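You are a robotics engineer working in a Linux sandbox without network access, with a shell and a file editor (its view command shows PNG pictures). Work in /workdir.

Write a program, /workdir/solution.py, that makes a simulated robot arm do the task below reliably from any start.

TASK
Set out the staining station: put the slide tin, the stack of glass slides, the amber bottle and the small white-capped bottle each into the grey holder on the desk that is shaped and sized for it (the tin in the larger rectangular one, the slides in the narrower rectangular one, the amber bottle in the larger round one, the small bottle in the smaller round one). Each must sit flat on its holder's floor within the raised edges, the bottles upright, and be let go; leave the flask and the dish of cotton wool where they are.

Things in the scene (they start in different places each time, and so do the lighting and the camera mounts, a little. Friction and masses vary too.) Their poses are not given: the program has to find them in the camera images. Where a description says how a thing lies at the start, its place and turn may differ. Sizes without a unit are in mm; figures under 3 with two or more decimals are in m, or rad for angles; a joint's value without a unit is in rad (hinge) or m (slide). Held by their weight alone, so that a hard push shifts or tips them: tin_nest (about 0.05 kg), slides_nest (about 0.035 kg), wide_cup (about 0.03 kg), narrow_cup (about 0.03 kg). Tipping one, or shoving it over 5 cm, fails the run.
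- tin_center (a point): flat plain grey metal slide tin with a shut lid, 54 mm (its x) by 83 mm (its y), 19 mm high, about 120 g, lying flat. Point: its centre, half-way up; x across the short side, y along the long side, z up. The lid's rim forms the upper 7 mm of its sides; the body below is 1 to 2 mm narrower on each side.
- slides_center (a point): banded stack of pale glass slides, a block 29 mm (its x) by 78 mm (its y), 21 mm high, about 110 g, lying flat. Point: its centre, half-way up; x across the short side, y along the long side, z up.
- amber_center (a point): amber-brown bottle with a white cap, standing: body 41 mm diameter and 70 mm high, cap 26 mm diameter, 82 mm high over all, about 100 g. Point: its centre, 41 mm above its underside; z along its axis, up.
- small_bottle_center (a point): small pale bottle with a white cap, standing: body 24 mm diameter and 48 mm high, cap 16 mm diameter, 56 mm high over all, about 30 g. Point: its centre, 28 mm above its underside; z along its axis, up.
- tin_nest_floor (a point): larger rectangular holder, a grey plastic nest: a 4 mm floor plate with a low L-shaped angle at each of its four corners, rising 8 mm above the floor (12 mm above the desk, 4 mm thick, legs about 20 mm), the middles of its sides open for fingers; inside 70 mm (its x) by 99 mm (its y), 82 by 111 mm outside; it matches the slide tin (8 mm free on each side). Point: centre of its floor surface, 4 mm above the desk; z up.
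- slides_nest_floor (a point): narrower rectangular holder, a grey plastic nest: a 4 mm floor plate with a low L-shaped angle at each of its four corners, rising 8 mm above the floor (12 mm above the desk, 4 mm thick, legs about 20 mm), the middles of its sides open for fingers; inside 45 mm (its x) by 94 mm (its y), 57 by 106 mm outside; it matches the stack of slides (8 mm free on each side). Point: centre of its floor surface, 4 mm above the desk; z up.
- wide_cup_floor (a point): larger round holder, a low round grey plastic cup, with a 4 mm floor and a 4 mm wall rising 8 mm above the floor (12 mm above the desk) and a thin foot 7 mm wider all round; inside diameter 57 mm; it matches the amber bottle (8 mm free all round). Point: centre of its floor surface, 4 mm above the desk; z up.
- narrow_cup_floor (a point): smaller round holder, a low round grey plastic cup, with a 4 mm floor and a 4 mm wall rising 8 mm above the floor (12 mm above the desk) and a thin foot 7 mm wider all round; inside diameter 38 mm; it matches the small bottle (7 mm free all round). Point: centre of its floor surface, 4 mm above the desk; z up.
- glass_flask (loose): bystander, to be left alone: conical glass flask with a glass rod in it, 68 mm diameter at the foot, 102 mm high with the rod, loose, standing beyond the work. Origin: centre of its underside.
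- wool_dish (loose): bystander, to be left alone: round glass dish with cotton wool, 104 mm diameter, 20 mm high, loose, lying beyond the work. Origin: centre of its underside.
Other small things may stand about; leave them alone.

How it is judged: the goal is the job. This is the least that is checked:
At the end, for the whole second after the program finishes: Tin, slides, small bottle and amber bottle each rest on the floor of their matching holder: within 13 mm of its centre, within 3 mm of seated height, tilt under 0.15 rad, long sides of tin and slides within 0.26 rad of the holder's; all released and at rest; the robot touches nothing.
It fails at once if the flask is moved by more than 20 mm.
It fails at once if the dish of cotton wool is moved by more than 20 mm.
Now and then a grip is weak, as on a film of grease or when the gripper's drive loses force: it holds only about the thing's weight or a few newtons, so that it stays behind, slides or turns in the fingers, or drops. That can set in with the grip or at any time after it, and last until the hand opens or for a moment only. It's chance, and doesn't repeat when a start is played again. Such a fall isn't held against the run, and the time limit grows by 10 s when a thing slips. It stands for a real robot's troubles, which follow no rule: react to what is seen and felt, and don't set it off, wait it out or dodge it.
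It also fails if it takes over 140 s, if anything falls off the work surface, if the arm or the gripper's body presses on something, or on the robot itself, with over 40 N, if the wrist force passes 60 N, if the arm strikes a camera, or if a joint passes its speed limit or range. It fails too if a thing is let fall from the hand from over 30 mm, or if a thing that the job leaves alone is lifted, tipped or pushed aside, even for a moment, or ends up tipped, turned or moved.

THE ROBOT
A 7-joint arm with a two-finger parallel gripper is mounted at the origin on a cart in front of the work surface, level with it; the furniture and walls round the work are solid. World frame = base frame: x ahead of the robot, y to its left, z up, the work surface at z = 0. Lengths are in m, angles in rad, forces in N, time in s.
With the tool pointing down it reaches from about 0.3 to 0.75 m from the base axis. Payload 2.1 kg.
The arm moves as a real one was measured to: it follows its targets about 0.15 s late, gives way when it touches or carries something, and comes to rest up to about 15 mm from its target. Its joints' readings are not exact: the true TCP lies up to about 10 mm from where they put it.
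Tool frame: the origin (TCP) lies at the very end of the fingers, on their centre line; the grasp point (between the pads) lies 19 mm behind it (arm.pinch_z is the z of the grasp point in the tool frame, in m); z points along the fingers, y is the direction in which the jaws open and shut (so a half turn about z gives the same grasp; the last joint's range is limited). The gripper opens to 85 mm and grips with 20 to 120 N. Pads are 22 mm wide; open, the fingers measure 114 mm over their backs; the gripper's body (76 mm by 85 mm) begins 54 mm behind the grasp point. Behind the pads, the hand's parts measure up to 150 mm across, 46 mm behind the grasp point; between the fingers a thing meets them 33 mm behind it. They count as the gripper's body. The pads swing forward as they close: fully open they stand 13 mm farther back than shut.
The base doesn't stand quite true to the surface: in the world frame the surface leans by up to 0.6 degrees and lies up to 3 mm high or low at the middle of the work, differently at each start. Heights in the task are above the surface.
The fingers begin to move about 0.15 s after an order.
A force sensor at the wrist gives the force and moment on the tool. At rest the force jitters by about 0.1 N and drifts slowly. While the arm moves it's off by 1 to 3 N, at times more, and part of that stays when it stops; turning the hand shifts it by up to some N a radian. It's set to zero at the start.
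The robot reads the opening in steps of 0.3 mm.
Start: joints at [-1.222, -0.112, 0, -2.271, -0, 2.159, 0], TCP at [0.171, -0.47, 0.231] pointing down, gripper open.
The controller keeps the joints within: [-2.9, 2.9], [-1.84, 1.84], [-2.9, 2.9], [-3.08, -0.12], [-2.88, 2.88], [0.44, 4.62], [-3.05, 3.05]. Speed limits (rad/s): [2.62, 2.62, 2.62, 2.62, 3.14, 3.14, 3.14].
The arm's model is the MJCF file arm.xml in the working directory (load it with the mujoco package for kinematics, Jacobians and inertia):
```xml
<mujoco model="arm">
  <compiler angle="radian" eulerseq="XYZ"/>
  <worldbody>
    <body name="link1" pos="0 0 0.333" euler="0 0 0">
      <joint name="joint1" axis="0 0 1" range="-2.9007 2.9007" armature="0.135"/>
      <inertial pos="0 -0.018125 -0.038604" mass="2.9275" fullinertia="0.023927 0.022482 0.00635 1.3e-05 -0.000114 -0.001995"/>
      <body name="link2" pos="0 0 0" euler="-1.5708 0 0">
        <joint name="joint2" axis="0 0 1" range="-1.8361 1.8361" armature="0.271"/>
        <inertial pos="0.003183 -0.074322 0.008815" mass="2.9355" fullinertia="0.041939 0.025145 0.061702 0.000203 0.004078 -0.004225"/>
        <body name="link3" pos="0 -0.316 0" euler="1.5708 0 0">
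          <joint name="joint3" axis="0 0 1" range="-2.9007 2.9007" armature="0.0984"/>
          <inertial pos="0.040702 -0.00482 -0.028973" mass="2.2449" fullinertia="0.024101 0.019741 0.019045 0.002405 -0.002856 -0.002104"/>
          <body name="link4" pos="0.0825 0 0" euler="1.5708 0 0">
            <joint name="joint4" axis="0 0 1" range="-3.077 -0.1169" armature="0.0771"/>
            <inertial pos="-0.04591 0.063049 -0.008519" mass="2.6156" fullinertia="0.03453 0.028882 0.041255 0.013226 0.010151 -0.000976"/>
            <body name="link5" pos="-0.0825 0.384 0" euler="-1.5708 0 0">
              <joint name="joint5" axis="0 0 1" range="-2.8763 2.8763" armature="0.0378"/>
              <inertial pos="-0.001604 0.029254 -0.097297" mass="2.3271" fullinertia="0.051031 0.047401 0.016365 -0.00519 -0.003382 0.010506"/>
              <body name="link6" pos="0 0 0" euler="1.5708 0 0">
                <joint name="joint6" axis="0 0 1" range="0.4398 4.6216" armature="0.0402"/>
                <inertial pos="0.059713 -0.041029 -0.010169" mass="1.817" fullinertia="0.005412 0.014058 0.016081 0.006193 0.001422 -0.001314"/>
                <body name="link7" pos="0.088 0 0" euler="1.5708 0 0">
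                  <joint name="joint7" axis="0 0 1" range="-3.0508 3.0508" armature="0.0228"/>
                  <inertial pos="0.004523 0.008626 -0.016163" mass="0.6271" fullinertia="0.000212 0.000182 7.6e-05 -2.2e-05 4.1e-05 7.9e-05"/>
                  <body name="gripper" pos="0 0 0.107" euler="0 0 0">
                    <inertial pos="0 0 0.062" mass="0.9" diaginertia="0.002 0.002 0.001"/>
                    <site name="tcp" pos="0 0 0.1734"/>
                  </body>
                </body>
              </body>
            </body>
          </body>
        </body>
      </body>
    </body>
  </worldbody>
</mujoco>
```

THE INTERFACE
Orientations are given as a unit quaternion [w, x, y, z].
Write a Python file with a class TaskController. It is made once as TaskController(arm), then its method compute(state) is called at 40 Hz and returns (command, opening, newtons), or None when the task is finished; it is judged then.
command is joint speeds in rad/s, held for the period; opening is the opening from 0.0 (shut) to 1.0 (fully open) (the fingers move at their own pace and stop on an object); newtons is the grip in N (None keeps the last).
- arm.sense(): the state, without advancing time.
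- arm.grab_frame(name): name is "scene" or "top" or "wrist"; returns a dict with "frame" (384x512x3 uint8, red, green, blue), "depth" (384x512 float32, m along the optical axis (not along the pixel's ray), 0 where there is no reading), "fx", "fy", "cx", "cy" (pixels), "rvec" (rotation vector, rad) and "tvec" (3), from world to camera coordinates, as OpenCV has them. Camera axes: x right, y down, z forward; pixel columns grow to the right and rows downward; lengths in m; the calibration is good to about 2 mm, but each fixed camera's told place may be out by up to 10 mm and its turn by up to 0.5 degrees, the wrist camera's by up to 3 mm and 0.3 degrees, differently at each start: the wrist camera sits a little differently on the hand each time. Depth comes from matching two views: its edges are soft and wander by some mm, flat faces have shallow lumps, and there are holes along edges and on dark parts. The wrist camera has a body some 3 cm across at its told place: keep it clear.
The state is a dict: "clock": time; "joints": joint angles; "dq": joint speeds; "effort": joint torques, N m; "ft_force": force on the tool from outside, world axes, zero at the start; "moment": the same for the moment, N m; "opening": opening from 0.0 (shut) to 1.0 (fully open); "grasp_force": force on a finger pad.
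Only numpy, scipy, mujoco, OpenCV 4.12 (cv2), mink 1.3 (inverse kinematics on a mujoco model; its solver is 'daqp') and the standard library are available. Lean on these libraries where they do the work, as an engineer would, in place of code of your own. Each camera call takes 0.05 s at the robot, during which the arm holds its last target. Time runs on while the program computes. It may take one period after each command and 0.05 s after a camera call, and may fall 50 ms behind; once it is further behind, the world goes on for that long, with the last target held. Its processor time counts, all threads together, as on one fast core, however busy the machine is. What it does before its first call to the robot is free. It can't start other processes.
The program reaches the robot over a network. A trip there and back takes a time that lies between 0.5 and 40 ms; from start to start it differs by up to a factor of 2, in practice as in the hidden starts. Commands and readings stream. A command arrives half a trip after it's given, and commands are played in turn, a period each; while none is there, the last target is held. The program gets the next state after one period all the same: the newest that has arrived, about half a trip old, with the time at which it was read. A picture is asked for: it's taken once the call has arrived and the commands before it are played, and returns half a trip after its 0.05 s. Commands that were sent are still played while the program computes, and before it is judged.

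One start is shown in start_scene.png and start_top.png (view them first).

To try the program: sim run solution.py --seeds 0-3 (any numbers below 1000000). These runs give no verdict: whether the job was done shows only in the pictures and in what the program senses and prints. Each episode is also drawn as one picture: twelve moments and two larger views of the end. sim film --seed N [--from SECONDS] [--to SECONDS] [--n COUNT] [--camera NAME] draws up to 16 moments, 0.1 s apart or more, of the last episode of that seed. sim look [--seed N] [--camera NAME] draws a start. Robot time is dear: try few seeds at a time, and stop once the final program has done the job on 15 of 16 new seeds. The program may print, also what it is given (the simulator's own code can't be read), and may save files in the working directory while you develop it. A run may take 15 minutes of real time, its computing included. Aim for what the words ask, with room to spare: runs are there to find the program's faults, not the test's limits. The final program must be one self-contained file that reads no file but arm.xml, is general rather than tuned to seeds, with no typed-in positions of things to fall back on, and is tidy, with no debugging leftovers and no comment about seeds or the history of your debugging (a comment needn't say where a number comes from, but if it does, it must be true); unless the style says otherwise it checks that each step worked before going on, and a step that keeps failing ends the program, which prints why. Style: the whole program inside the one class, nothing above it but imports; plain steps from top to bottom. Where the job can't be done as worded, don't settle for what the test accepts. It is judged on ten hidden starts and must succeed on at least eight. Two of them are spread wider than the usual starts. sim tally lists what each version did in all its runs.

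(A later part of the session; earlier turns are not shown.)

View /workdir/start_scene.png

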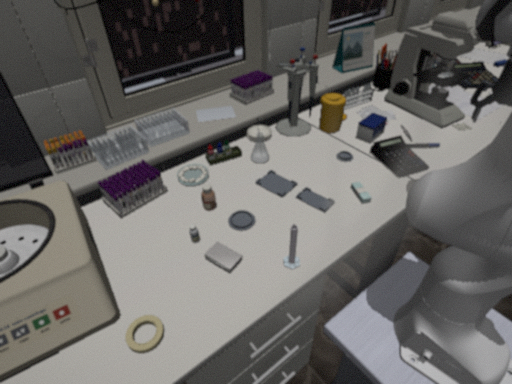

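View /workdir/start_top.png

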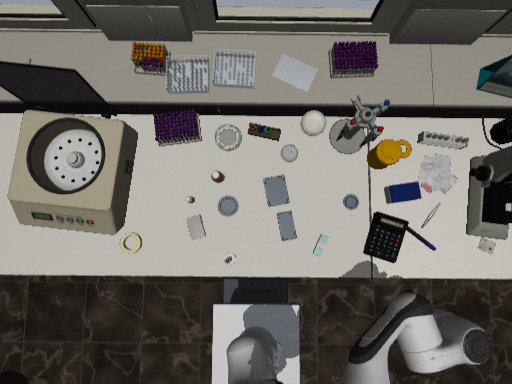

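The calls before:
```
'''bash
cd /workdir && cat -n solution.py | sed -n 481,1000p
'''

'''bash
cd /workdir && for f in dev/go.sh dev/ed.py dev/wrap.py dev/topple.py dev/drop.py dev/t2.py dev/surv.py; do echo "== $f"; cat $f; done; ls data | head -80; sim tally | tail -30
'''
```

```text
   481	            beside = self.signed(np.abs(flat) - blocks[:, 3:5]) - blocks[:, 5]
   482	            least = self.signed(np.dstack([beside, z - blocks[:, 6]])).min(initial=least)
   483	        return least
   484	
   485	    # ---------------------------------------------------------------- moving
   486	
   487	    def travel(self, goal, gap=None, held=None):
   488	        """Go up as far as needed to clear what stands between, across, and down to the goal,
   489	        arriving with the jaws at `gap` or with the `held` thing."""
   490	        goal = np.array(goal, float)
   491	        change = np.abs(goal - self.aim)
   492	        if change[3] > 0.5 and (self.is_leaning(self.aim) or self.is_leaning(goal)):
   493	            # Turning while leaning would take the wrist through its singularity.
   494	            for place in (self.aim.copy(), goal):
   495	                yield from self.travel([*place[:2], max(self.aim[2], 0.09), place[3], 0, 0], gap, held)
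   496	        widening = gap is not None and gap > self.jaw_gap() + 0.015
   497	        level, bow = max(self.aim[2], goal[2]), 0.0
   498	        if change[:2].max() > 0.02 or change[3:].max() > 0.12 or widening:
   499	            width = held.width if held else max(gap, self.jaw_gap())
   500	            level, bow = self.plan_route(goal, width, held)
   501	        speed = 0.18 if held else 0.26
   502	        yield from self.move(self.at_least(self.aim, level), speed, held=held)
   503	        if gap is not None:
   504	            self.opening = gap / self.JAW_SPAN
   505	        yield from self.move(self.at_least(goal, level), speed, held=held, bow=bow)
   506	        yield from self.move(goal, speed, held=held)
   507	
   508	    def plan_route(self, goal, gap, held):
   509	        """The lowest clear way across: the level it keeps above, and its bow to one side.
   510	        A held thing goes round tall things where it can, so that a fall would be short."""
   511	        obstacles = self.obstacles(held)
   512	        change = goal - self.aim
   513	        count = int(max(np.abs(change[:2]).max() / 0.015, np.abs(change[3:]).max() / 0.15)) + 2
   514	        shares = np.linspace(0, 1, count)[:, None]
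   515	        aside = np.array([-change[1], change[0], 0, 0, 0, 0])
   516	        for level in np.arange(max(self.aim[2], goal[2]) if held else goal[2], 0.34, 0.015):
   517	            for bend in (0, 0.12, -0.12, 0.25, -0.25) if held else (0,):
   518	                path = np.linspace(self.at_least(self.aim, level), self.at_least(goal, level), count)
   519	                path += bend * aside * 4 * shares * (1 - shares)
   520	                inside = path[:, 0].min() > 0.35 and np.hypot(*path[:, :2].T).max() < 0.72
   521	                if (inside or not bend) and self.room(path, gap, obstacles, held) > 0.022:
   522	                    return level, bend * aside
   523	        return 0.34, 0.0
   524	
   525	    def move(self, goal, speed=0.26, force=None, held=None, bow=0.0):
   526	        """Go smoothly to the goal; tell whether an upward push of `force` ended the move."""
   527	        start, change = self.aim.copy(), np.array(goal) - self.aim
   528	        length = np.linalg.norm(change[:3]) + np.linalg.norm(bow)
   529	        swing = np.arctan2(goal[1], goal[0]) - np.arctan2(start[1], start[0])
   530	        turn = max(abs(change[3] - swing), 1.3 * abs(swing), 1.6 * np.hypot(*change[4:]))
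   531	        time = max(length / speed, 2.4 * np.sqrt(length), turn / 0.95, 0.7 * np.sqrt(turn))
   532	        count = int(np.ceil(time / self.DT))
   533	        at_rest = np.mean(self.forces, axis=0)
   534	        for step in range(1, count + 1 + (self.trail.maxlen if force else 0)):
   535	            share = min(step / max(count, 1), 1.0)
   536	            share = share ** 3 * (10 - 15 * share + 6 * share ** 2)
   537	            self.aim = start + change * share + bow * 4 * share * (1 - share)
   538	            yield from self.tick(servo=[1, 1, force is None, 1, 1, 1])
   539	            if held:
   540	                self.check_hold()
   541	            if force and (np.mean(self.forces, axis=0) - at_rest)[2] > force:
   542	                yield from self.move([*self.aim[:2], self.hand_place()[2], *self.aim[3:]])
   543	                return True
   544	        return False
   545	
   546	    def settle(self, tolerance):
   547	        """Hold the aim until the hand is on it, or as near as it gets in a second and a half."""
   548	        for step in range(60):
   549	            yield from self.tick(servo=1)
   550	            error = self.error_to(self.aim)
   551	            if step >= 6 and np.abs(error[:3]).max() < tolerance and np.abs(error[3:]).max() < 0.015:
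   552	                return
   553	
   554	    def wait(self, time):
   555	        for _ in range(round(time / self.DT)):
   556	            yield from self.tick(servo=0)
   557	
   558	    def set_jaws(self, opening):
   559	        """Order the fingers to an opening and wait until they stand still."""
   560	        self.opening = opening
   561	        gaps = deque(maxlen=8)
   562	        for step in range(100):
   563	            yield from self.tick(servo=0)
   564	            gaps.append(self.jaw_gap())
   565	            if step >= 16 and np.ptp(gaps) < 0.0005:
   566	                break
   567	        if opening > 0 and self.jaw_gap() < opening * self.JAW_SPAN - 0.005:
   568	            raise self.Stop("the fingers do not open")
   569	
   570	    def tick(self, servo):
   571	        """One period: trim away the error left on the `servo` axes and head for the aim."""
   572	        self.trail.append(self.aim.copy())
   573	        recent = np.abs(self.trail[-1] - self.trail[0])
   574	        slow = np.r_[[recent[:2].max() < 0.003] * 2, recent[:3].max() < 0.003, recent[3:] < 0.01]
   575	        self.trim += 3.0 * self.DT * np.multiply(servo, slow) * self.error_to(self.trail[0])
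   576	        self.trim = np.clip(self.trim, -self.MOST_TRIM, self.MOST_TRIM)
   577	
   578	        self.hand_task.set_target(mink.SE3.from_matrix(self.pose_of(self.aim + self.trim)))
   579	        speeds = mink.solve_ik(self.target, [self.hand_task, self.posture_task], self.DT,
   580	                               "daqp", damping=1e-5, limits=self.limits)
   581	        self.target.integrate_inplace(speeds, self.DT)
   582	        command = speeds + 0.5 * (self.lead_for(speeds) - self.lead) / self.DT
   583	        command = np.clip(command, -0.8 * self.SPEED_LIMITS, 0.8 * self.SPEED_LIMITS)
   584	        self.lead += (command - speeds) * self.DT
   585	        self.speeds = speeds
   586	        yield command, self.opening, self.GRIP_FORCE
   587	
   588	    def lead_for(self, speeds):
   589	        """How far the joint targets must run ahead to pull the arm along at these speeds."""
   590	        jacobian = self.target.get_frame_jacobian("gripper", "body")
   591	        spring = self.JOINT_SPRING + jacobian.T @ self.FLANGE_SPRING @ jacobian
   592	        damper = self.JOINT_DAMPER + jacobian.T @ self.FLANGE_DAMPER @ jacobian
   593	        speeding_up = np.clip((speeds - self.speeds) / self.DT, -5, 5)
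   594	        pull = (0.9 * self.FRICTION * np.tanh(speeds / 0.01) + damper @ speeds
   595	                + self.target.get_inertia_matrix() @ speeding_up)
   596	        return np.linalg.solve(spring, pull)
   597	
   598	    def check_hold(self):
   599	        if self.jaw_gap() < 0.008:
   600	            raise self.Retry("it fell from the hand")
   601	
   602	    def jaw_gap(self):
   603	        return self.state["opening"] * self.JAW_SPAN
   604	
   605	    def read_hand(self):
   606	        self.reading.update(self.state["joints"])
   607	        return self.reading.get_transform_frame_to_world("tcp", "site").as_matrix()
   608	
   609	    def hand_place(self):
   610	        pose = self.read_hand()
   611	        yaw, pitch, roll = Rotation.from_matrix(self.lean @ pose[:3, :3]).as_euler("ZYX")
   612	        return np.array([*pose[:2, 3], pose[2, 3] - self.desk_z, yaw, pitch, self.wrapped(roll - np.pi)])
   613	
   614	    def error_to(self, place):
   615	        error = place - self.hand_place()
   616	        error[3] = self.wrapped(error[3])
   617	        return error
   618	
   619	    # ---------------------------------------------------------------- seeing
   620	
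   621	    def calibrate(self, frame):
   622	        """Note how the wrist camera sits on the hand; the open pads show its sideways error."""
   623	        hand = self.read_hand()
   624	        self.mount = self.camera_from_world(frame) @ hand
   625	        points, sound = self.points_of(frame)
   626	        x, y, z = self.into(hand, points[sound]).T
   627	        on_pad = (np.abs(x) < 0.007) & (np.abs(z + 0.032) < 0.01) & (np.abs(np.abs(y) - 0.042) < 0.007)
   628	        left, right = y[on_pad & (y < 0)], y[on_pad & (y > 0)]
   629	        if min(len(left), len(right)) > 50:
   630	            self.camera_shift = (np.median(left) + np.median(right)) / 2
   631	
   632	    def look(self, holding=False):
   633	        """A wrist picture: its points, levelled on the desk and without the hand's own, and
   634	        the hand's pose. The levelling also corrects the joint readings hereabouts."""
   635	        frame = self.arm.grab_frame("wrist")
   636	        hand = np.linalg.inv(self.camera_from_world(frame)) @ self.mount
   637	        points, sound = self.points_of(frame)
   638	        points -= self.camera_shift * hand[:3, 1]
   639	        local = self.into(hand, points)
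   640	        across, along, depth = np.abs(local[..., 0]), np.abs(local[..., 1]), local[..., 2]
   641	        own = (across < 0.06) & (along < 0.09) & (depth < 0.012) & (frame["depth"] > 0)
   642	        if holding:
   643	            fingers = (depth < 0.0) & (across < 0.017) & (along > self.jaw_gap() / 2 - 0.002)
   644	            own &= fingers | (depth < -0.046)
   645	        own = cv2.dilate(own.astype(np.uint8), np.ones((9, 9), np.uint8)) > 0
   646	        points = points[sound & ~own] - hand[:3, 3] * [1, 1, 0]
   647	
   648	        slope_x, slope_y, self.desk_z = self.desk_plane(points)
   649	        self.lean = Rotation.from_rotvec([-slope_y, slope_x, 0]).as_matrix()
   650	        points = (points - [0, 0, hand[2, 3]]) @ self.lean.T
   651	        hand[:3, :3] = self.lean @ hand[:3, :3]
   652	        hand[2, 3] -= self.desk_z
   653	        return points + hand[:3, 3], hand
   654	
   655	    def locate(self, item, heights, clouds):
   656	        """Where the item is: the match, away from the items found before, that fits best both
   657	        the fused map and the clearest single view."""
   658	        stance, heights, found = item.stances[0], heights.copy(), []
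   659	        taken = [other.pose[:2, 3] for other in self.items if other.pose is not None]
   660	        cells = np.dstack(np.indices(heights.shape)) * 0.003 + self.MAP[:2]
   661	        for _ in range(3):
   662	            for xy in taken:
   663	                heights[np.linalg.norm(cells - xy, axis=2) < 0.028] = 0
   664	            pose, fused = self.match(heights, self.MAP[:2], 0.003, stance)
   665	            single = min(self.match_near(cloud, pose[:2, 3], 0.012, 0.002, stance,
   666	                                         [self.yaw_of(pose)], least_seen=0.6)[1] for cloud in clouds)
   667	            found.append((fused + single, pose))
   668	            taken = [pose[:2, 3]]
   669	        misfit, pose = min(found, key=lambda candidate: candidate[0])
   670	        if misfit > 0.5:
   671	            raise self.Stop(f"{item.name} not to be seen on the desk")
   672	        return pose
   673	
   674	    def lined_up(self, overhead, heights):
   675	        """The overhead camera's points, shifted to where the wrist camera's map has them."""
   676	        margin = 12
   677	        theirs = self.height_map(overhead, self.MAP, 0.003)
   678	        maps = [cv2.GaussianBlur(np.clip(np.nan_to_num(m), 0, 0.03).astype(np.float32), (0, 0), 1.5)
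   679	                for m in (theirs, heights)]
   680	        inner = np.s_[margin:-margin, margin:-margin]
   681	        mask = cv2.erode(np.isfinite(heights).astype(np.uint8), np.ones((7, 7), np.uint8))
   682	        score = cv2.matchTemplate(maps[0], maps[1][inner], cv2.TM_CCOEFF_NORMED, mask=mask[inner])
   683	        shift = (np.array(np.unravel_index(np.nanargmax(score), score.shape)) - margin) * 0.003
   684	        return overhead - [*shift, np.nanmedian(theirs - heights)]
   685	
   686	    def scenery_from(self, clouds, overhead):
   687	        """Points on top of all but the four things. The overhead camera's points add the
   688	        tall things whose tops the wrist camera misses."""
   689	        tall = overhead[(overhead[:, 0] > 0.4) & (overhead[:, 2] > 0.14) & (overhead[:, 2] < 0.5)]
   690	        points = np.vstack([self.top_points(self.without_specks(np.vstack(clouds))),
   691	                            self.top_points(tall)])
   692	        for thing in self.things:
   693	            beside = self.distance(thing, self.into(thing.pose, points) * [1, 1, 0])
   694	            points = points[(beside > 0.02) | (points[:, 2] > thing.height + 0.02)]
   695	        return points
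   696	
   697	    def look_in_hand(self, thing):
   698	        """Measure how the thing sits between the fingers; give back the picture's points."""
   699	        self.check_hold()
   700	        cloud, hand = self.look(holding=True)
   701	        pose, share = self.fit(thing, cloud, hand @ thing.in_hand, reach=0.03)
   702	        if share > 0.5:
   703	            thing.in_hand = np.linalg.inv(hand) @ pose
   704	        thing.pose = hand @ thing.in_hand
   705	        return cloud
   706	
   707	    def measure_holder(self, holder, cloud):
   708	        """Place the holder anew from as much of it as shows past the thing in the hand."""
   709	        low = cloud[cloud[:, 2] < self.RIM + 0.003]
   710	        for reach, cell, turn in ((0.014, 0.001, 0.08), (0.04, 0.002, 0.4)):
   711	            yaws = self.yaw_of(holder.pose) + np.arange(-turn, turn + 0.01, 0.02)
   712	            pose, misfit = self.match_near(low, holder.pose[:2, 3], reach, cell, holder.stances[0],
   713	                                           yaws, least_seen=0.12)
   714	            if misfit < 0.15:
   715	                self.note_close_look(holder, pose)
   716	                return
   717	
   718	    def note_close_look(self, item, pose):
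   719	        """Take the item's pose from close by. The survey errs alike for things near each other,
   720	        so what is known only from the survey is shifted along."""
   721	        shift = (pose[:3, 3] - item.pose[:3, 3]) * [1, 1, 0]
   722	        if item.from_survey and np.linalg.norm(shift) < 0.015:
   723	            self.scenery += shift
   724	            for other in self.items:
   725	                other.pose[:3, 3] += shift * other.from_survey
   726	        item.pose, item.from_survey = pose, False
   727	
   728	    def points_of(self, frame):
   729	        """Each pixel's point in the world, and whether it is sound: not a hole or an edge's smear."""
   730	        z = frame["depth"]
   731	        kernel = np.ones((3, 3), np.uint8)
   732	        step = cv2.dilate(z, kernel) - cv2.erode(np.where(z > 0, z, np.float32(9)), kernel)
   733	        rows, columns = np.indices(z.shape)
   734	        points = np.dstack([(columns - frame["cx"]) / frame["fx"] * z,
   735	                            (rows - frame["cy"]) / frame["fy"] * z, z])
   736	        return self.into(self.camera_from_world(frame), points), (z > 0) & (step < 0.003 + 0.025 * z)
   737	
   738	    @staticmethod
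   739	    def without_specks(points):
   740	        """The points, less those above the desk that have hardly any neighbours."""
   741	        raised = points[:, 2] > 0.006
   742	        fifth = cKDTree(points[raised]).query(points[raised], k=[5], distance_upper_bound=0.005)[0]
   743	        return np.vstack([points[~raised], points[raised][np.isfinite(fifth[:, 0])]])
   744	
   745	    def desk_plane(self, points):
   746	        """Slopes and height of the plane that has most points on it and few beneath it."""
   747	        near = points[np.abs(points[:, 2]) < 0.03]
   748	        if len(near) < 3000:
   749	            raise self.Stop("the wrist camera does not see the desk")
   750	        near = near[self.rng.choice(len(near), 3000, replace=False)]
   751	        terms, z = np.c_[near[:, :2], np.ones(len(near))], near[:, 2]
   752	        triples = self.rng.integers(len(near), size=(100, 3))
   753	        planes = (np.linalg.pinv(terms[triples]) @ z[triples][..., None])[..., 0]
   754	        gaps = z - planes @ terms.T
   755	        plane = planes[np.argmax((np.abs(gaps) < 0.0012).sum(1) - 2 * (gaps < -0.0025).sum(1))]
   756	        for _ in range(3):
   757	            on = np.abs(z - terms @ plane) < 0.0015
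   758	            plane = np.linalg.lstsq(terms[on], z[on], rcond=None)[0]
   759	        return plane
   760	
   761	    def cells(self, points, area, cell):
   762	        """The grid's shape, each inlying point's flat index in it, and those points' heights."""
   763	        shape = np.ceil((np.array(area[2:]) - area[:2]) / cell).astype(int) + 1
   764	        index = np.round((points[:, :2] - area[:2]) / cell).astype(int)
   765	        inside = ((index >= 0) & (index < shape)).all(1) & (points[:, 2] > -0.01)
   766	        return shape, np.ravel_multi_index(index[inside].T, shape), points[inside, 2]
   767	
   768	    def height_map(self, points, area, cell):
   769	        """Mean height in each cell, rows along x; NaN where nothing was seen."""
   770	        shape, index, z = self.cells(points, area, cell)
   771	        count = np.bincount(index, minlength=shape.prod())
   772	        total = np.bincount(index, z, minlength=shape.prod())
   773	        return np.where(count > 0, total / np.maximum(count, 1), np.nan).reshape(shape)
   774	
   775	    def fuse(self, clouds):
   776	        maps = np.ma.masked_invalid([self.height_map(cloud, self.MAP, 0.003) for cloud in clouds])
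   777	        return maps.mean(axis=0).filled(np.nan)
   778	
   779	    def top_points(self, points):
   780	        """The highest point in each 4 mm cell, but for cells that mostly show bare desk."""
   781	        shape, index, z = self.cells(points, self.MAP, 0.004)
   782	        top = np.zeros(shape.prod())
   783	        np.maximum.at(top, index, z)
   784	        raised = np.bincount(index, z > 0.006, minlength=shape.prod())
   785	        top[raised <= 0.35 * np.bincount(index, minlength=shape.prod())] = 0
   786	        top = top.reshape(shape)
   787	        return np.c_[np.argwhere(top > 0) * 0.004 + self.MAP[:2], top[top > 0]]
   788	
   789	    def match_near(self, cloud, xy, reach, cell, stance, yaws=None, least_seen=0.4):
   790	        half = reach + len(stance.heights) // 2 * 0.001
   791	        area = (*(xy - half), *(xy + half))
   792	        return self.match(self.height_map(cloud, area, cell), area[:2], cell, stance, yaws, least_seen)
   793	
   794	    def match(self, heights, corner, cell, stance, yaws=None, least_seen=0.4):
   795	        """Slide and turn a stance's height pattern over the map: the best pose, and its
   796	        squared error as a share of the pattern's own."""
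   797	        seen = np.isfinite(heights).astype(np.float32)
   798	        heights = np.nan_to_num(heights * 1000).astype(np.float32)
   799	        source = cv2.GaussianBlur(stance.heights * 1000, (0, 0), 400 * cell + 0.4)
   800	        middle = len(source) // 2
   801	        half = int(middle * 0.001 / cell)
   802	        best = np.eye(4), np.inf
   803	        for yaw in stance.yaws if yaws is None or len(stance.yaws) == 1 else yaws:
   804	            warp = cv2.getRotationMatrix2D((middle, middle), np.degrees(yaw), 0.001 / cell)
   805	            warp[:, 2] += half - middle
   806	            pattern, window = (cv2.warpAffine(image, warp, (2 * half + 1,) * 2)
   807	                               for image in (source, stance.window))
   808	            own, cross, other = (cv2.matchTemplate(a, b, cv2.TM_CCORR) for a, b in
   809	                                 ((seen, pattern ** 2), (heights, pattern), (heights ** 2, window)))
   810	            misfit = (own - 2 * cross + other) / np.maximum(own, 1.0)
   811	            misfit[own < least_seen * (pattern ** 2).sum()] = np.inf
   812	            at = np.unravel_index(np.argmin(misfit), misfit.shape)
   813	            if misfit[at] < best[1]:
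   814	                xy = corner + (np.array(at) + half) * cell
   815	                best = self.rigid([0, 0, yaw], [*xy, 0]) @ stance.pose, misfit[at]
   816	        return best
   817	
   818	    def fit(self, thing, cloud, guess, reach):
   819	        """Lay the thing's shape on the points near it: its pose, and the share that lie on it."""
   820	        pose, share = guess, 0.0
   821	        centre = self.into_world(guess, thing.middle)
   822	        cloud = cloud[cloud[:, 2] > self.RIM + 0.002]
   823	        cloud = cloud[np.linalg.norm(cloud - centre, axis=1) < 0.06 + reach]
   824	        for band in (reach, 0.004):
   825	            points = self.into(pose, cloud)
   826	            points = points[self.distance(thing, points) < band]
   827	            if len(points) < 60:
   828	                return guess, 0.0
   829	            points = points[self.rng.integers(len(points), size=700)] - thing.middle
   830	
   831	            def errors(step):
   832	                moved = self.into(self.rigid(step[3:] * 0.03, step[:3] * 0.001), points)
   833	                return np.r_[self.distance(thing, moved + thing.middle) * 1000, 0.15 * step]
   834	
   835	            result = least_squares(errors, np.zeros(6), loss="soft_l1", f_scale=0.7,
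   836	                                   max_nfev=15, ftol=1e-3)
   837	            step = self.rigid(result.x[3:] * 0.03, result.x[:3] * 0.001 + thing.middle)
   838	            pose = pose @ step @ self.rigid([0, 0, 0], -thing.middle)
   839	            share = np.mean(np.abs(result.fun[:-6]) < 2.0)
   840	        return pose, share
   841	
   842	    # ---------------------------------------------------------------- shapes
   843	
   844	    def new_thing(self, name, parts, tips, holder):
   845	        height = max(part[1] for part in parts)
   846	        thing = SimpleNamespace(
   847	            name=name, parts=parts, tips=tips, holder=holder, height=height,
   848	            width=2 * max(part[-1] for part in parts), round=len(parts[0]) == 3,
   849	            middle=np.array([0, 0, height / 2]), pose=None, in_hand=None, tries=0, done=False)
   850	        steps = np.arange(-0.06, 0.0605, 0.001)
   851	        grid = np.stack(np.meshgrid(steps, steps, steps + 0.06, indexing="ij"), axis=-1)
   852	        coarse = grid[::4, ::4, ::4].reshape(-1, 3)
   853	        near = coarse[np.abs(self.distance(thing, coarse)) < 0.002]
   854	        slope = np.stack([self.distance(thing, near + step) - self.distance(thing, near - step)
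   855	                          for step in np.eye(3) * 1e-5], axis=1) / 2e-5
   856	        thing.surface = near - slope * self.distance(thing, near)[:, None]
   857	        ways = [(np.eye(4), [0.0] if thing.round else np.arange(24) * np.pi / 24)]
   858	        if thing.round:
   859	            lying = self.rigid([0, np.pi / 2, 0], [-height / 2, 0, thing.width / 2])
   860	            ways.append((lying, np.arange(36) * np.pi / 18))
   861	        thing.stances = []
   862	        for pose, yaws in ways:
   863	            inside = self.distance(thing, self.into(pose, grid)) <= 1e-6
   864	            thing.stances.append(self.new_stance((grid[..., 2] * inside).max(2), pose, yaws))
   865	        return thing
   866	
   867	    def new_nest(self, name, length, width):
   868	        x, y = np.abs(np.mgrid[-80:81, -80:81]) * 0.001 - np.array([length, width])[:, None, None] / 2
   869	        outside = np.maximum(x, y)
   870	        heights = np.where(outside < 0.006, self.FLOOR, 0.0)
   871	        heights[(outside > 0) & (outside < 0.0041) & (np.minimum(x, y) > -0.016)] = self.RIM
   872	        stance = self.new_stance(heights, np.eye(4), np.arange(36) * np.pi / 36)
   873	        return SimpleNamespace(name=name, stances=[stance], pose=None,
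   874	                               radius=np.hypot(length, width) / 2 + 0.008)
   875	
   876	    def new_cup(self, name, diameter):
   877	        outside = np.hypot(*np.mgrid[-50:51, -50:51]) * 0.001 - diameter / 2
   878	        heights = np.select([outside < 0, outside < 0.004, outside < 0.011], [self.FLOOR, self.RIM, 0.003])
   879	        return SimpleNamespace(name=name, stances=[self.new_stance(heights, np.eye(4), [0.0])],
   880	                               pose=None, radius=diameter / 2 + 0.011)
   881	
   882	    @staticmethod
   883	    def new_stance(heights, pose, yaws):
   884	        """One way of lying on the desk, as heights on a 1 mm grid with a margin of bare desk."""
   885	        radius = np.linalg.norm(np.argwhere(heights > 0) - len(heights) // 2, axis=1).max()
   886	        size = 2 * int(radius) + 21
   887	        heights = cv2.getRectSubPix(heights.astype(np.float32), (size, size), (len(heights) // 2,) * 2)
   888	        window = cv2.dilate((heights > 0).astype(np.float32),
   889	                            cv2.getStructuringElement(cv2.MORPH_ELLIPSE, (17, 17)))
   890	        return SimpleNamespace(heights=heights, window=window, pose=pose, yaws=yaws)
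   891	
   892	    def distance(self, thing, points):
   893	        """Signed distance to the thing's surface from points in its own frame."""
   894	        flat = np.abs(points[..., :2])
   895	        if thing.round:
   896	            flat = np.linalg.norm(flat, axis=-1, keepdims=True)
   897	        return np.min([self.signed(np.concatenate(
   898	            [flat - size, np.abs(points[..., 2:] - (bottom + top) / 2) - (top - bottom) / 2], axis=-1))
   899	            for bottom, top, *size in thing.parts], axis=0)
   900	
   901	    @staticmethod
   902	    def signed(beyond):
   903	        """Signed distance to a block, given how far a point is beyond each of its faces."""
   904	        return np.linalg.norm(np.maximum(beyond, 0), axis=-1) + np.minimum(beyond.max(-1), 0)
   905	
   906	    # ---------------------------------------------------------------- geometry
   907	
   908	    def centre(self, thing):
   909	        return self.into_world(thing.pose, thing.middle)
   910	
   911	    def pose_of(self, place):
   912	        pose = np.eye(4)
   913	        pose[:3, :3] = Rotation.from_euler("ZYX", [place[3], place[4], np.pi + place[5]]).as_matrix()
   914	        pose[:3, 3] = place[:3]
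   915	        return pose
   916	
   917	    def backed_off(self, place, rise):
   918	        """The place drawn back along the fingers until it is `rise` higher."""
   919	        along = self.pose_of(place)[:3, 2]
   920	        return place + np.r_[along * rise / along[2], 0, 0, 0]
   921	
   922	    @staticmethod
   923	    def is_leaning(place):
   924	        return np.hypot(*place[4:]) > 0.1
   925	
   926	    @staticmethod
   927	    def raised(place, rise):
   928	        return place + np.array([0, 0, rise, 0, 0, 0])
   929	
   930	    @staticmethod
   931	    def at_least(place, height):
   932	        return np.array([*place[:2], max(place[2], height), *place[3:]])
   933	
   934	    def unwound(self, place):
   935	        """The same place, its yaw within half a turn of the arm's heading."""
   936	        heading = np.arctan2(place[1], place[0])
   937	        return np.array([*place[:3], heading + self.wrapped(place[3] - heading), *place[4:]])
   938	
   939	    def camera_from_world(self, frame):
   940	        return self.rigid(np.ravel(frame["rvec"]), np.ravel(frame["tvec"]))
   941	
   942	    @staticmethod
   943	    def yaw_of(pose):
   944	        return np.arctan2(pose[1, 0], pose[0, 0])
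   945	
   946	    @staticmethod
   947	    def wrapped(angle):
   948	        return (angle + np.pi) % (2 * np.pi) - np.pi
   949	
   950	    @staticmethod
   951	    def rigid(rotation_vector, shift):
   952	        pose = np.eye(4)
   953	        pose[:3, :3] = cv2.Rodrigues(np.array(rotation_vector, float))[0]
   954	        pose[:3, 3] = shift
   955	        return pose
   956	
   957	    @staticmethod
   958	    def into(pose, points):
   959	        return (points - pose[:3, 3]) @ pose[:3, :3]
   960	
   961	    @staticmethod
   962	    def into_world(pose, points):
   963	        return np.asarray(points) @ pose[:3, :3].T + pose[:3, 3]
```

```text
== dev/go.sh
cd /workdir; cat solution.py dev/wrap.py $2 > dev/dbg.py; sim run dev/dbg.py --seeds $1
== dev/ed.py
s=open('/workdir/solution.py').read()
def R(a,b):
    global s
    assert s.count(a)==1,(s.count(a),a); s=s.replace(a,b)
def B(a,b,new):
    global s
    i=s.index(a);j=s.index(b,i);s=s[:i]+new+s[j:]
def W(): open('/workdir/solution.py','w').write(s)
== dev/wrap.py

import pickle, time as _t
_Base=TaskController
class _Arm:
    def __init__(s,a,o): s.a=a; s.o=o
    def grab_frame(s,n):
        f=s.a.grab_frame(n); s.o.frames.append(dict(f,name=n,st=s.o.state) if len(s.o.frames)<40 else None); return f
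class TaskController(_Base):
    def __init__(s,arm):
        s.frames=[]; s.log=[]; super().__init__(_Arm(arm,s)); s.tag=str(_t.time_ns())[-12:-4]; print('tag',s.tag)
    def P(s,*a): print(f"  {s.state['clock']:.1f} f{len(s.frames)-1}",*a)
    def compute(s,st):
        try: r=super().compute(st)
        except Exception:
            import traceback; print(traceback.format_exc()); r=None
        s.log.append((st,s.aim.copy(),s.trim.copy(),s.hand_place(),s.opening))
        if r is None: pickle.dump((s.frames,s.log,s.scenery),open(f'data/r_{s.tag}.pkl','wb'))
        return r
    def fit(s,th,c,g,reach):
        p,sh=super().fit(th,c,g,reach); d=np.linalg.inv(g)@p
        s.P('fit',th.name,'share %.2f'%sh,'d',(d[:3,3]*1e3).round(1),Rotation.from_matrix(d[:3,:3]).as_rotvec().round(2),'z %.1f tilt %.3f'%(p[2,3]*1e3,np.arccos(min(p[2,2],1))),'gap %.1f'%(s.jaw_gap()*1e3)); return p,sh
    def match_near(s,c,xy,*a,**k):
        p,m=super().match_near(c,xy,*a,**k)
        if s.scenery is not None: s.P('near',((p[:2,3]-xy)*1e3).round(1),'yaw %.2f mf %.3f'%(np.arctan2(p[1,0],p[0,0]),m))
        return p,m
    def is_seated(s,th):
        d=np.linalg.inv(th.holder.pose)@th.pose
        if np.linalg.norm(d[:2,3])<.05: s.P('SEAT',th.name,(d[:3,3]*1e3).round(1),'yaw %.3f tilt %.3f'%(0 if th.round else d[1,0],np.arccos(min(1,d[2,2]))))
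        return super().is_seated(th)
    def pick(s,th):
        s.P('PICK',th.name,s.plan_grasp(th)[0].round(3),'room %.3f'%s.plan_grasp(th)[2]); yield from super().pick(th)
    def move(s,goal,speed=.26,force=None,**k):
        r=yield from super().move(goal,speed,force,**k)
        if r: s.P('touch at',round((s.aim[2]-goal[2])*1e3,1),'force',force)
        return r
    def plan_route(s,g,gap,held):
        r=super().plan_route(g,gap,held)
        if held: s.P('route',round(r[0],3),r[1][:2].round(2))
        return r
== dev/topple.py
    def do_job(s):
        s.once=False; yield from super().do_job()
    def choose(s,todo):
        r=[t for t in todo if t.round]
        if not r: raise s.Stop('test over')
        return r[0]
    def place(s,th):
        if getattr(th,'was',0): yield from super().place(th); return
        th.was=1; a=s.aim.copy(); rng=np.random.default_rng()
        s.aim[4]=0; sp=np.r_[s.plan_spot(th,False)[:2],0,0,0]; sp[3]=np.arctan2(sp[1],sp[0])+rng.choice([-1,1])*(rng.uniform(.3,.8) if np.hypot(*sp[:2])<.53 else 1.5); sp[4]=0; sp=s.resting_on_desk(th,sp[0],sp[1],sp[3],False)
        yield from s.travel(sp+[0,0,.03,0,0],held=th)
        sp[4]=.7; sp[2]=0; sp[2]=-s.into_world(s.pose_of(sp)@th.in_hand,th.surface)[:,2].min()+.004
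        yield from s.move(sp); yield from s.wait(.3); yield from s.set_jaws(.9); yield from s.move(s.backed_off(s.aim,.06)); raise s.Retry('TOPPLED ON PURPOSE')
== dev/drop.py
    def let_go(s,th):
        yield from super().let_go(th)
    def place(s,th):
        if getattr(th,'was',0): yield from super().place(th); return
        th.was=1; rng=np.random.default_rng(); seat,_=s.plan_release(th); a=rng.uniform(0,6.28)
        seat+=[.016*np.cos(a),.016*np.sin(a),.016,rng.uniform(-.4,.4),0]
        yield from s.travel(seat,held=th); yield from s.wait(.3); yield from s.set_jaws(min(1,(th.width+.03)/.085)); yield from s.wait(.3); raise s.Retry('DROPPED ON RIM ON PURPOSE')
== dev/t2.py
import sys,time;sys.path.insert(0,'.')
from c import *
from solution import TaskController as T
class A:
    def grab_frame(s,n): return s.f
a=A();t=T(a);mm=t.match
def M(h,*x,**k):
    r=mm(h,*x,**k)
    if h.shape[0]>200: print("   fused",r[0][:2,3],round(float(r[1]),2),end="")
    else: print(" %.2f"%r[1],end="")
    return r
t.match=M
def L(f): a.f=f;t.state=f['st'];return t.look()
import os;I=[]
for fn in sorted(glob.glob('data/r_*')):
  fr,_,t.scenery=pickle.load(open(fn,'rb'));print(fn)
  t.state=fr[0]['st'];t.calibrate(fr[0]);cl=[L(f)[0] for f in fr[2:8]];H=t.fuse(cl);t.aim=np.zeros(6)
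  for it in t.items: it.pose=None
  for it in t.items: it.pose=t.locate(it,H,cl);print(it.name,it.pose[:2,3],t.yaw_of(it.pose))
  for th in t.things[:2]:
   print(th.name,t.plan_grasp(th))
   if t.plan_grasp(th)[2]>.012: continue
   for P in (th.pose,th.holder.pose):
    for yaw in t.yaws(th,P):
     for pitch in (0,-.2,.2):
        pl=t.unwound([*P[:2,3],.005,yaw,pitch,0]);gp=th.width+.018
        o=t.obstacles(th);o=o[(np.linalg.norm(o[:,:2]-pl[:2],axis=1)<.2)&(o[:,2]>.016)];d=[t.room([pl],gp,x[None]) for x in o];x=o[np.argmin(d)]
        print(pl,t.is_reachable(pl),round(min(d),4),round(t.room_at(pl,gp,o),4),'obst',x,'tool',t.into(t.pose_of(pl),x))
== dev/surv.py
    def choose(s,todo): raise s.Stop('survey only')
o1.txt
o2.txt
o3.txt
r_85291085.pkl
r_85299245.pkl
versions 1-8: 25 runs
version 9, solution.py: 8 runs, on seeds 100-107; peak wrist force 9 N, highest fall 2 mm, largest shift of a thing to be left alone 0 mm
version 10, dev/dbg.py: 2 runs, on seeds 105-106; peak wrist force 2 N, highest fall 0 mm, largest shift of a thing to be left alone 0 mm
version 11, dev/dbg.py: 24 runs, on seeds 200-223; peak wrist force 2 N, highest fall 0 mm, largest shift of a thing to be left alone 0 mm
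version 12, solution.py: 4 runs, on seeds 105,212,216,218; peak wrist force 40 N, highest fall 2 mm, largest shift of a thing to be left alone 0 mm
version 13, dev/dbg.py: 1 runs, on seeds 3; peak wrist force 1 N, highest fall 0 mm, largest shift of a thing to be left alone 0 mm
version 14, dev/dbg.py: 2 runs, on seeds 203,212; peak wrist force 8 N, highest fall 0 mm, largest shift of a thing to be left alone 0 mm
version 15, dev/dbg.py: 1 runs, on seeds 208; peak wrist force 6 N, highest fall 4 mm, largest shift of a thing to be left alone 0 mm
version 16, solution.py: 8 runs, on seeds 300-307; peak wrist force 10 N, highest fall 0 mm, largest shift of a thing to be left alone 0 mm
version 17, dev/dbg.py: 1 runs, on seeds 305; peak wrist force 2 N, highest fall 0 mm, largest shift of a thing to be left alone 0 mm
version 18, dev/dbg.py: 2 runs, on seeds 204,305; peak wrist force 10 N, highest fall 0 mm, largest shift of a thing to be left alone 0 mm
version 19, solution.py: 8 runs, on seeds 400-407; peak wrist force 9 N, highest fall 11 mm, largest shift of a thing to be left alone 0 mm
version 20, dev/dbg.py: 2 runs, on seeds 404,406; peak wrist force 2 N, highest fall 0 mm, largest shift of a thing to be left alone 0 mm
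The program as it stands hasn't run.
```

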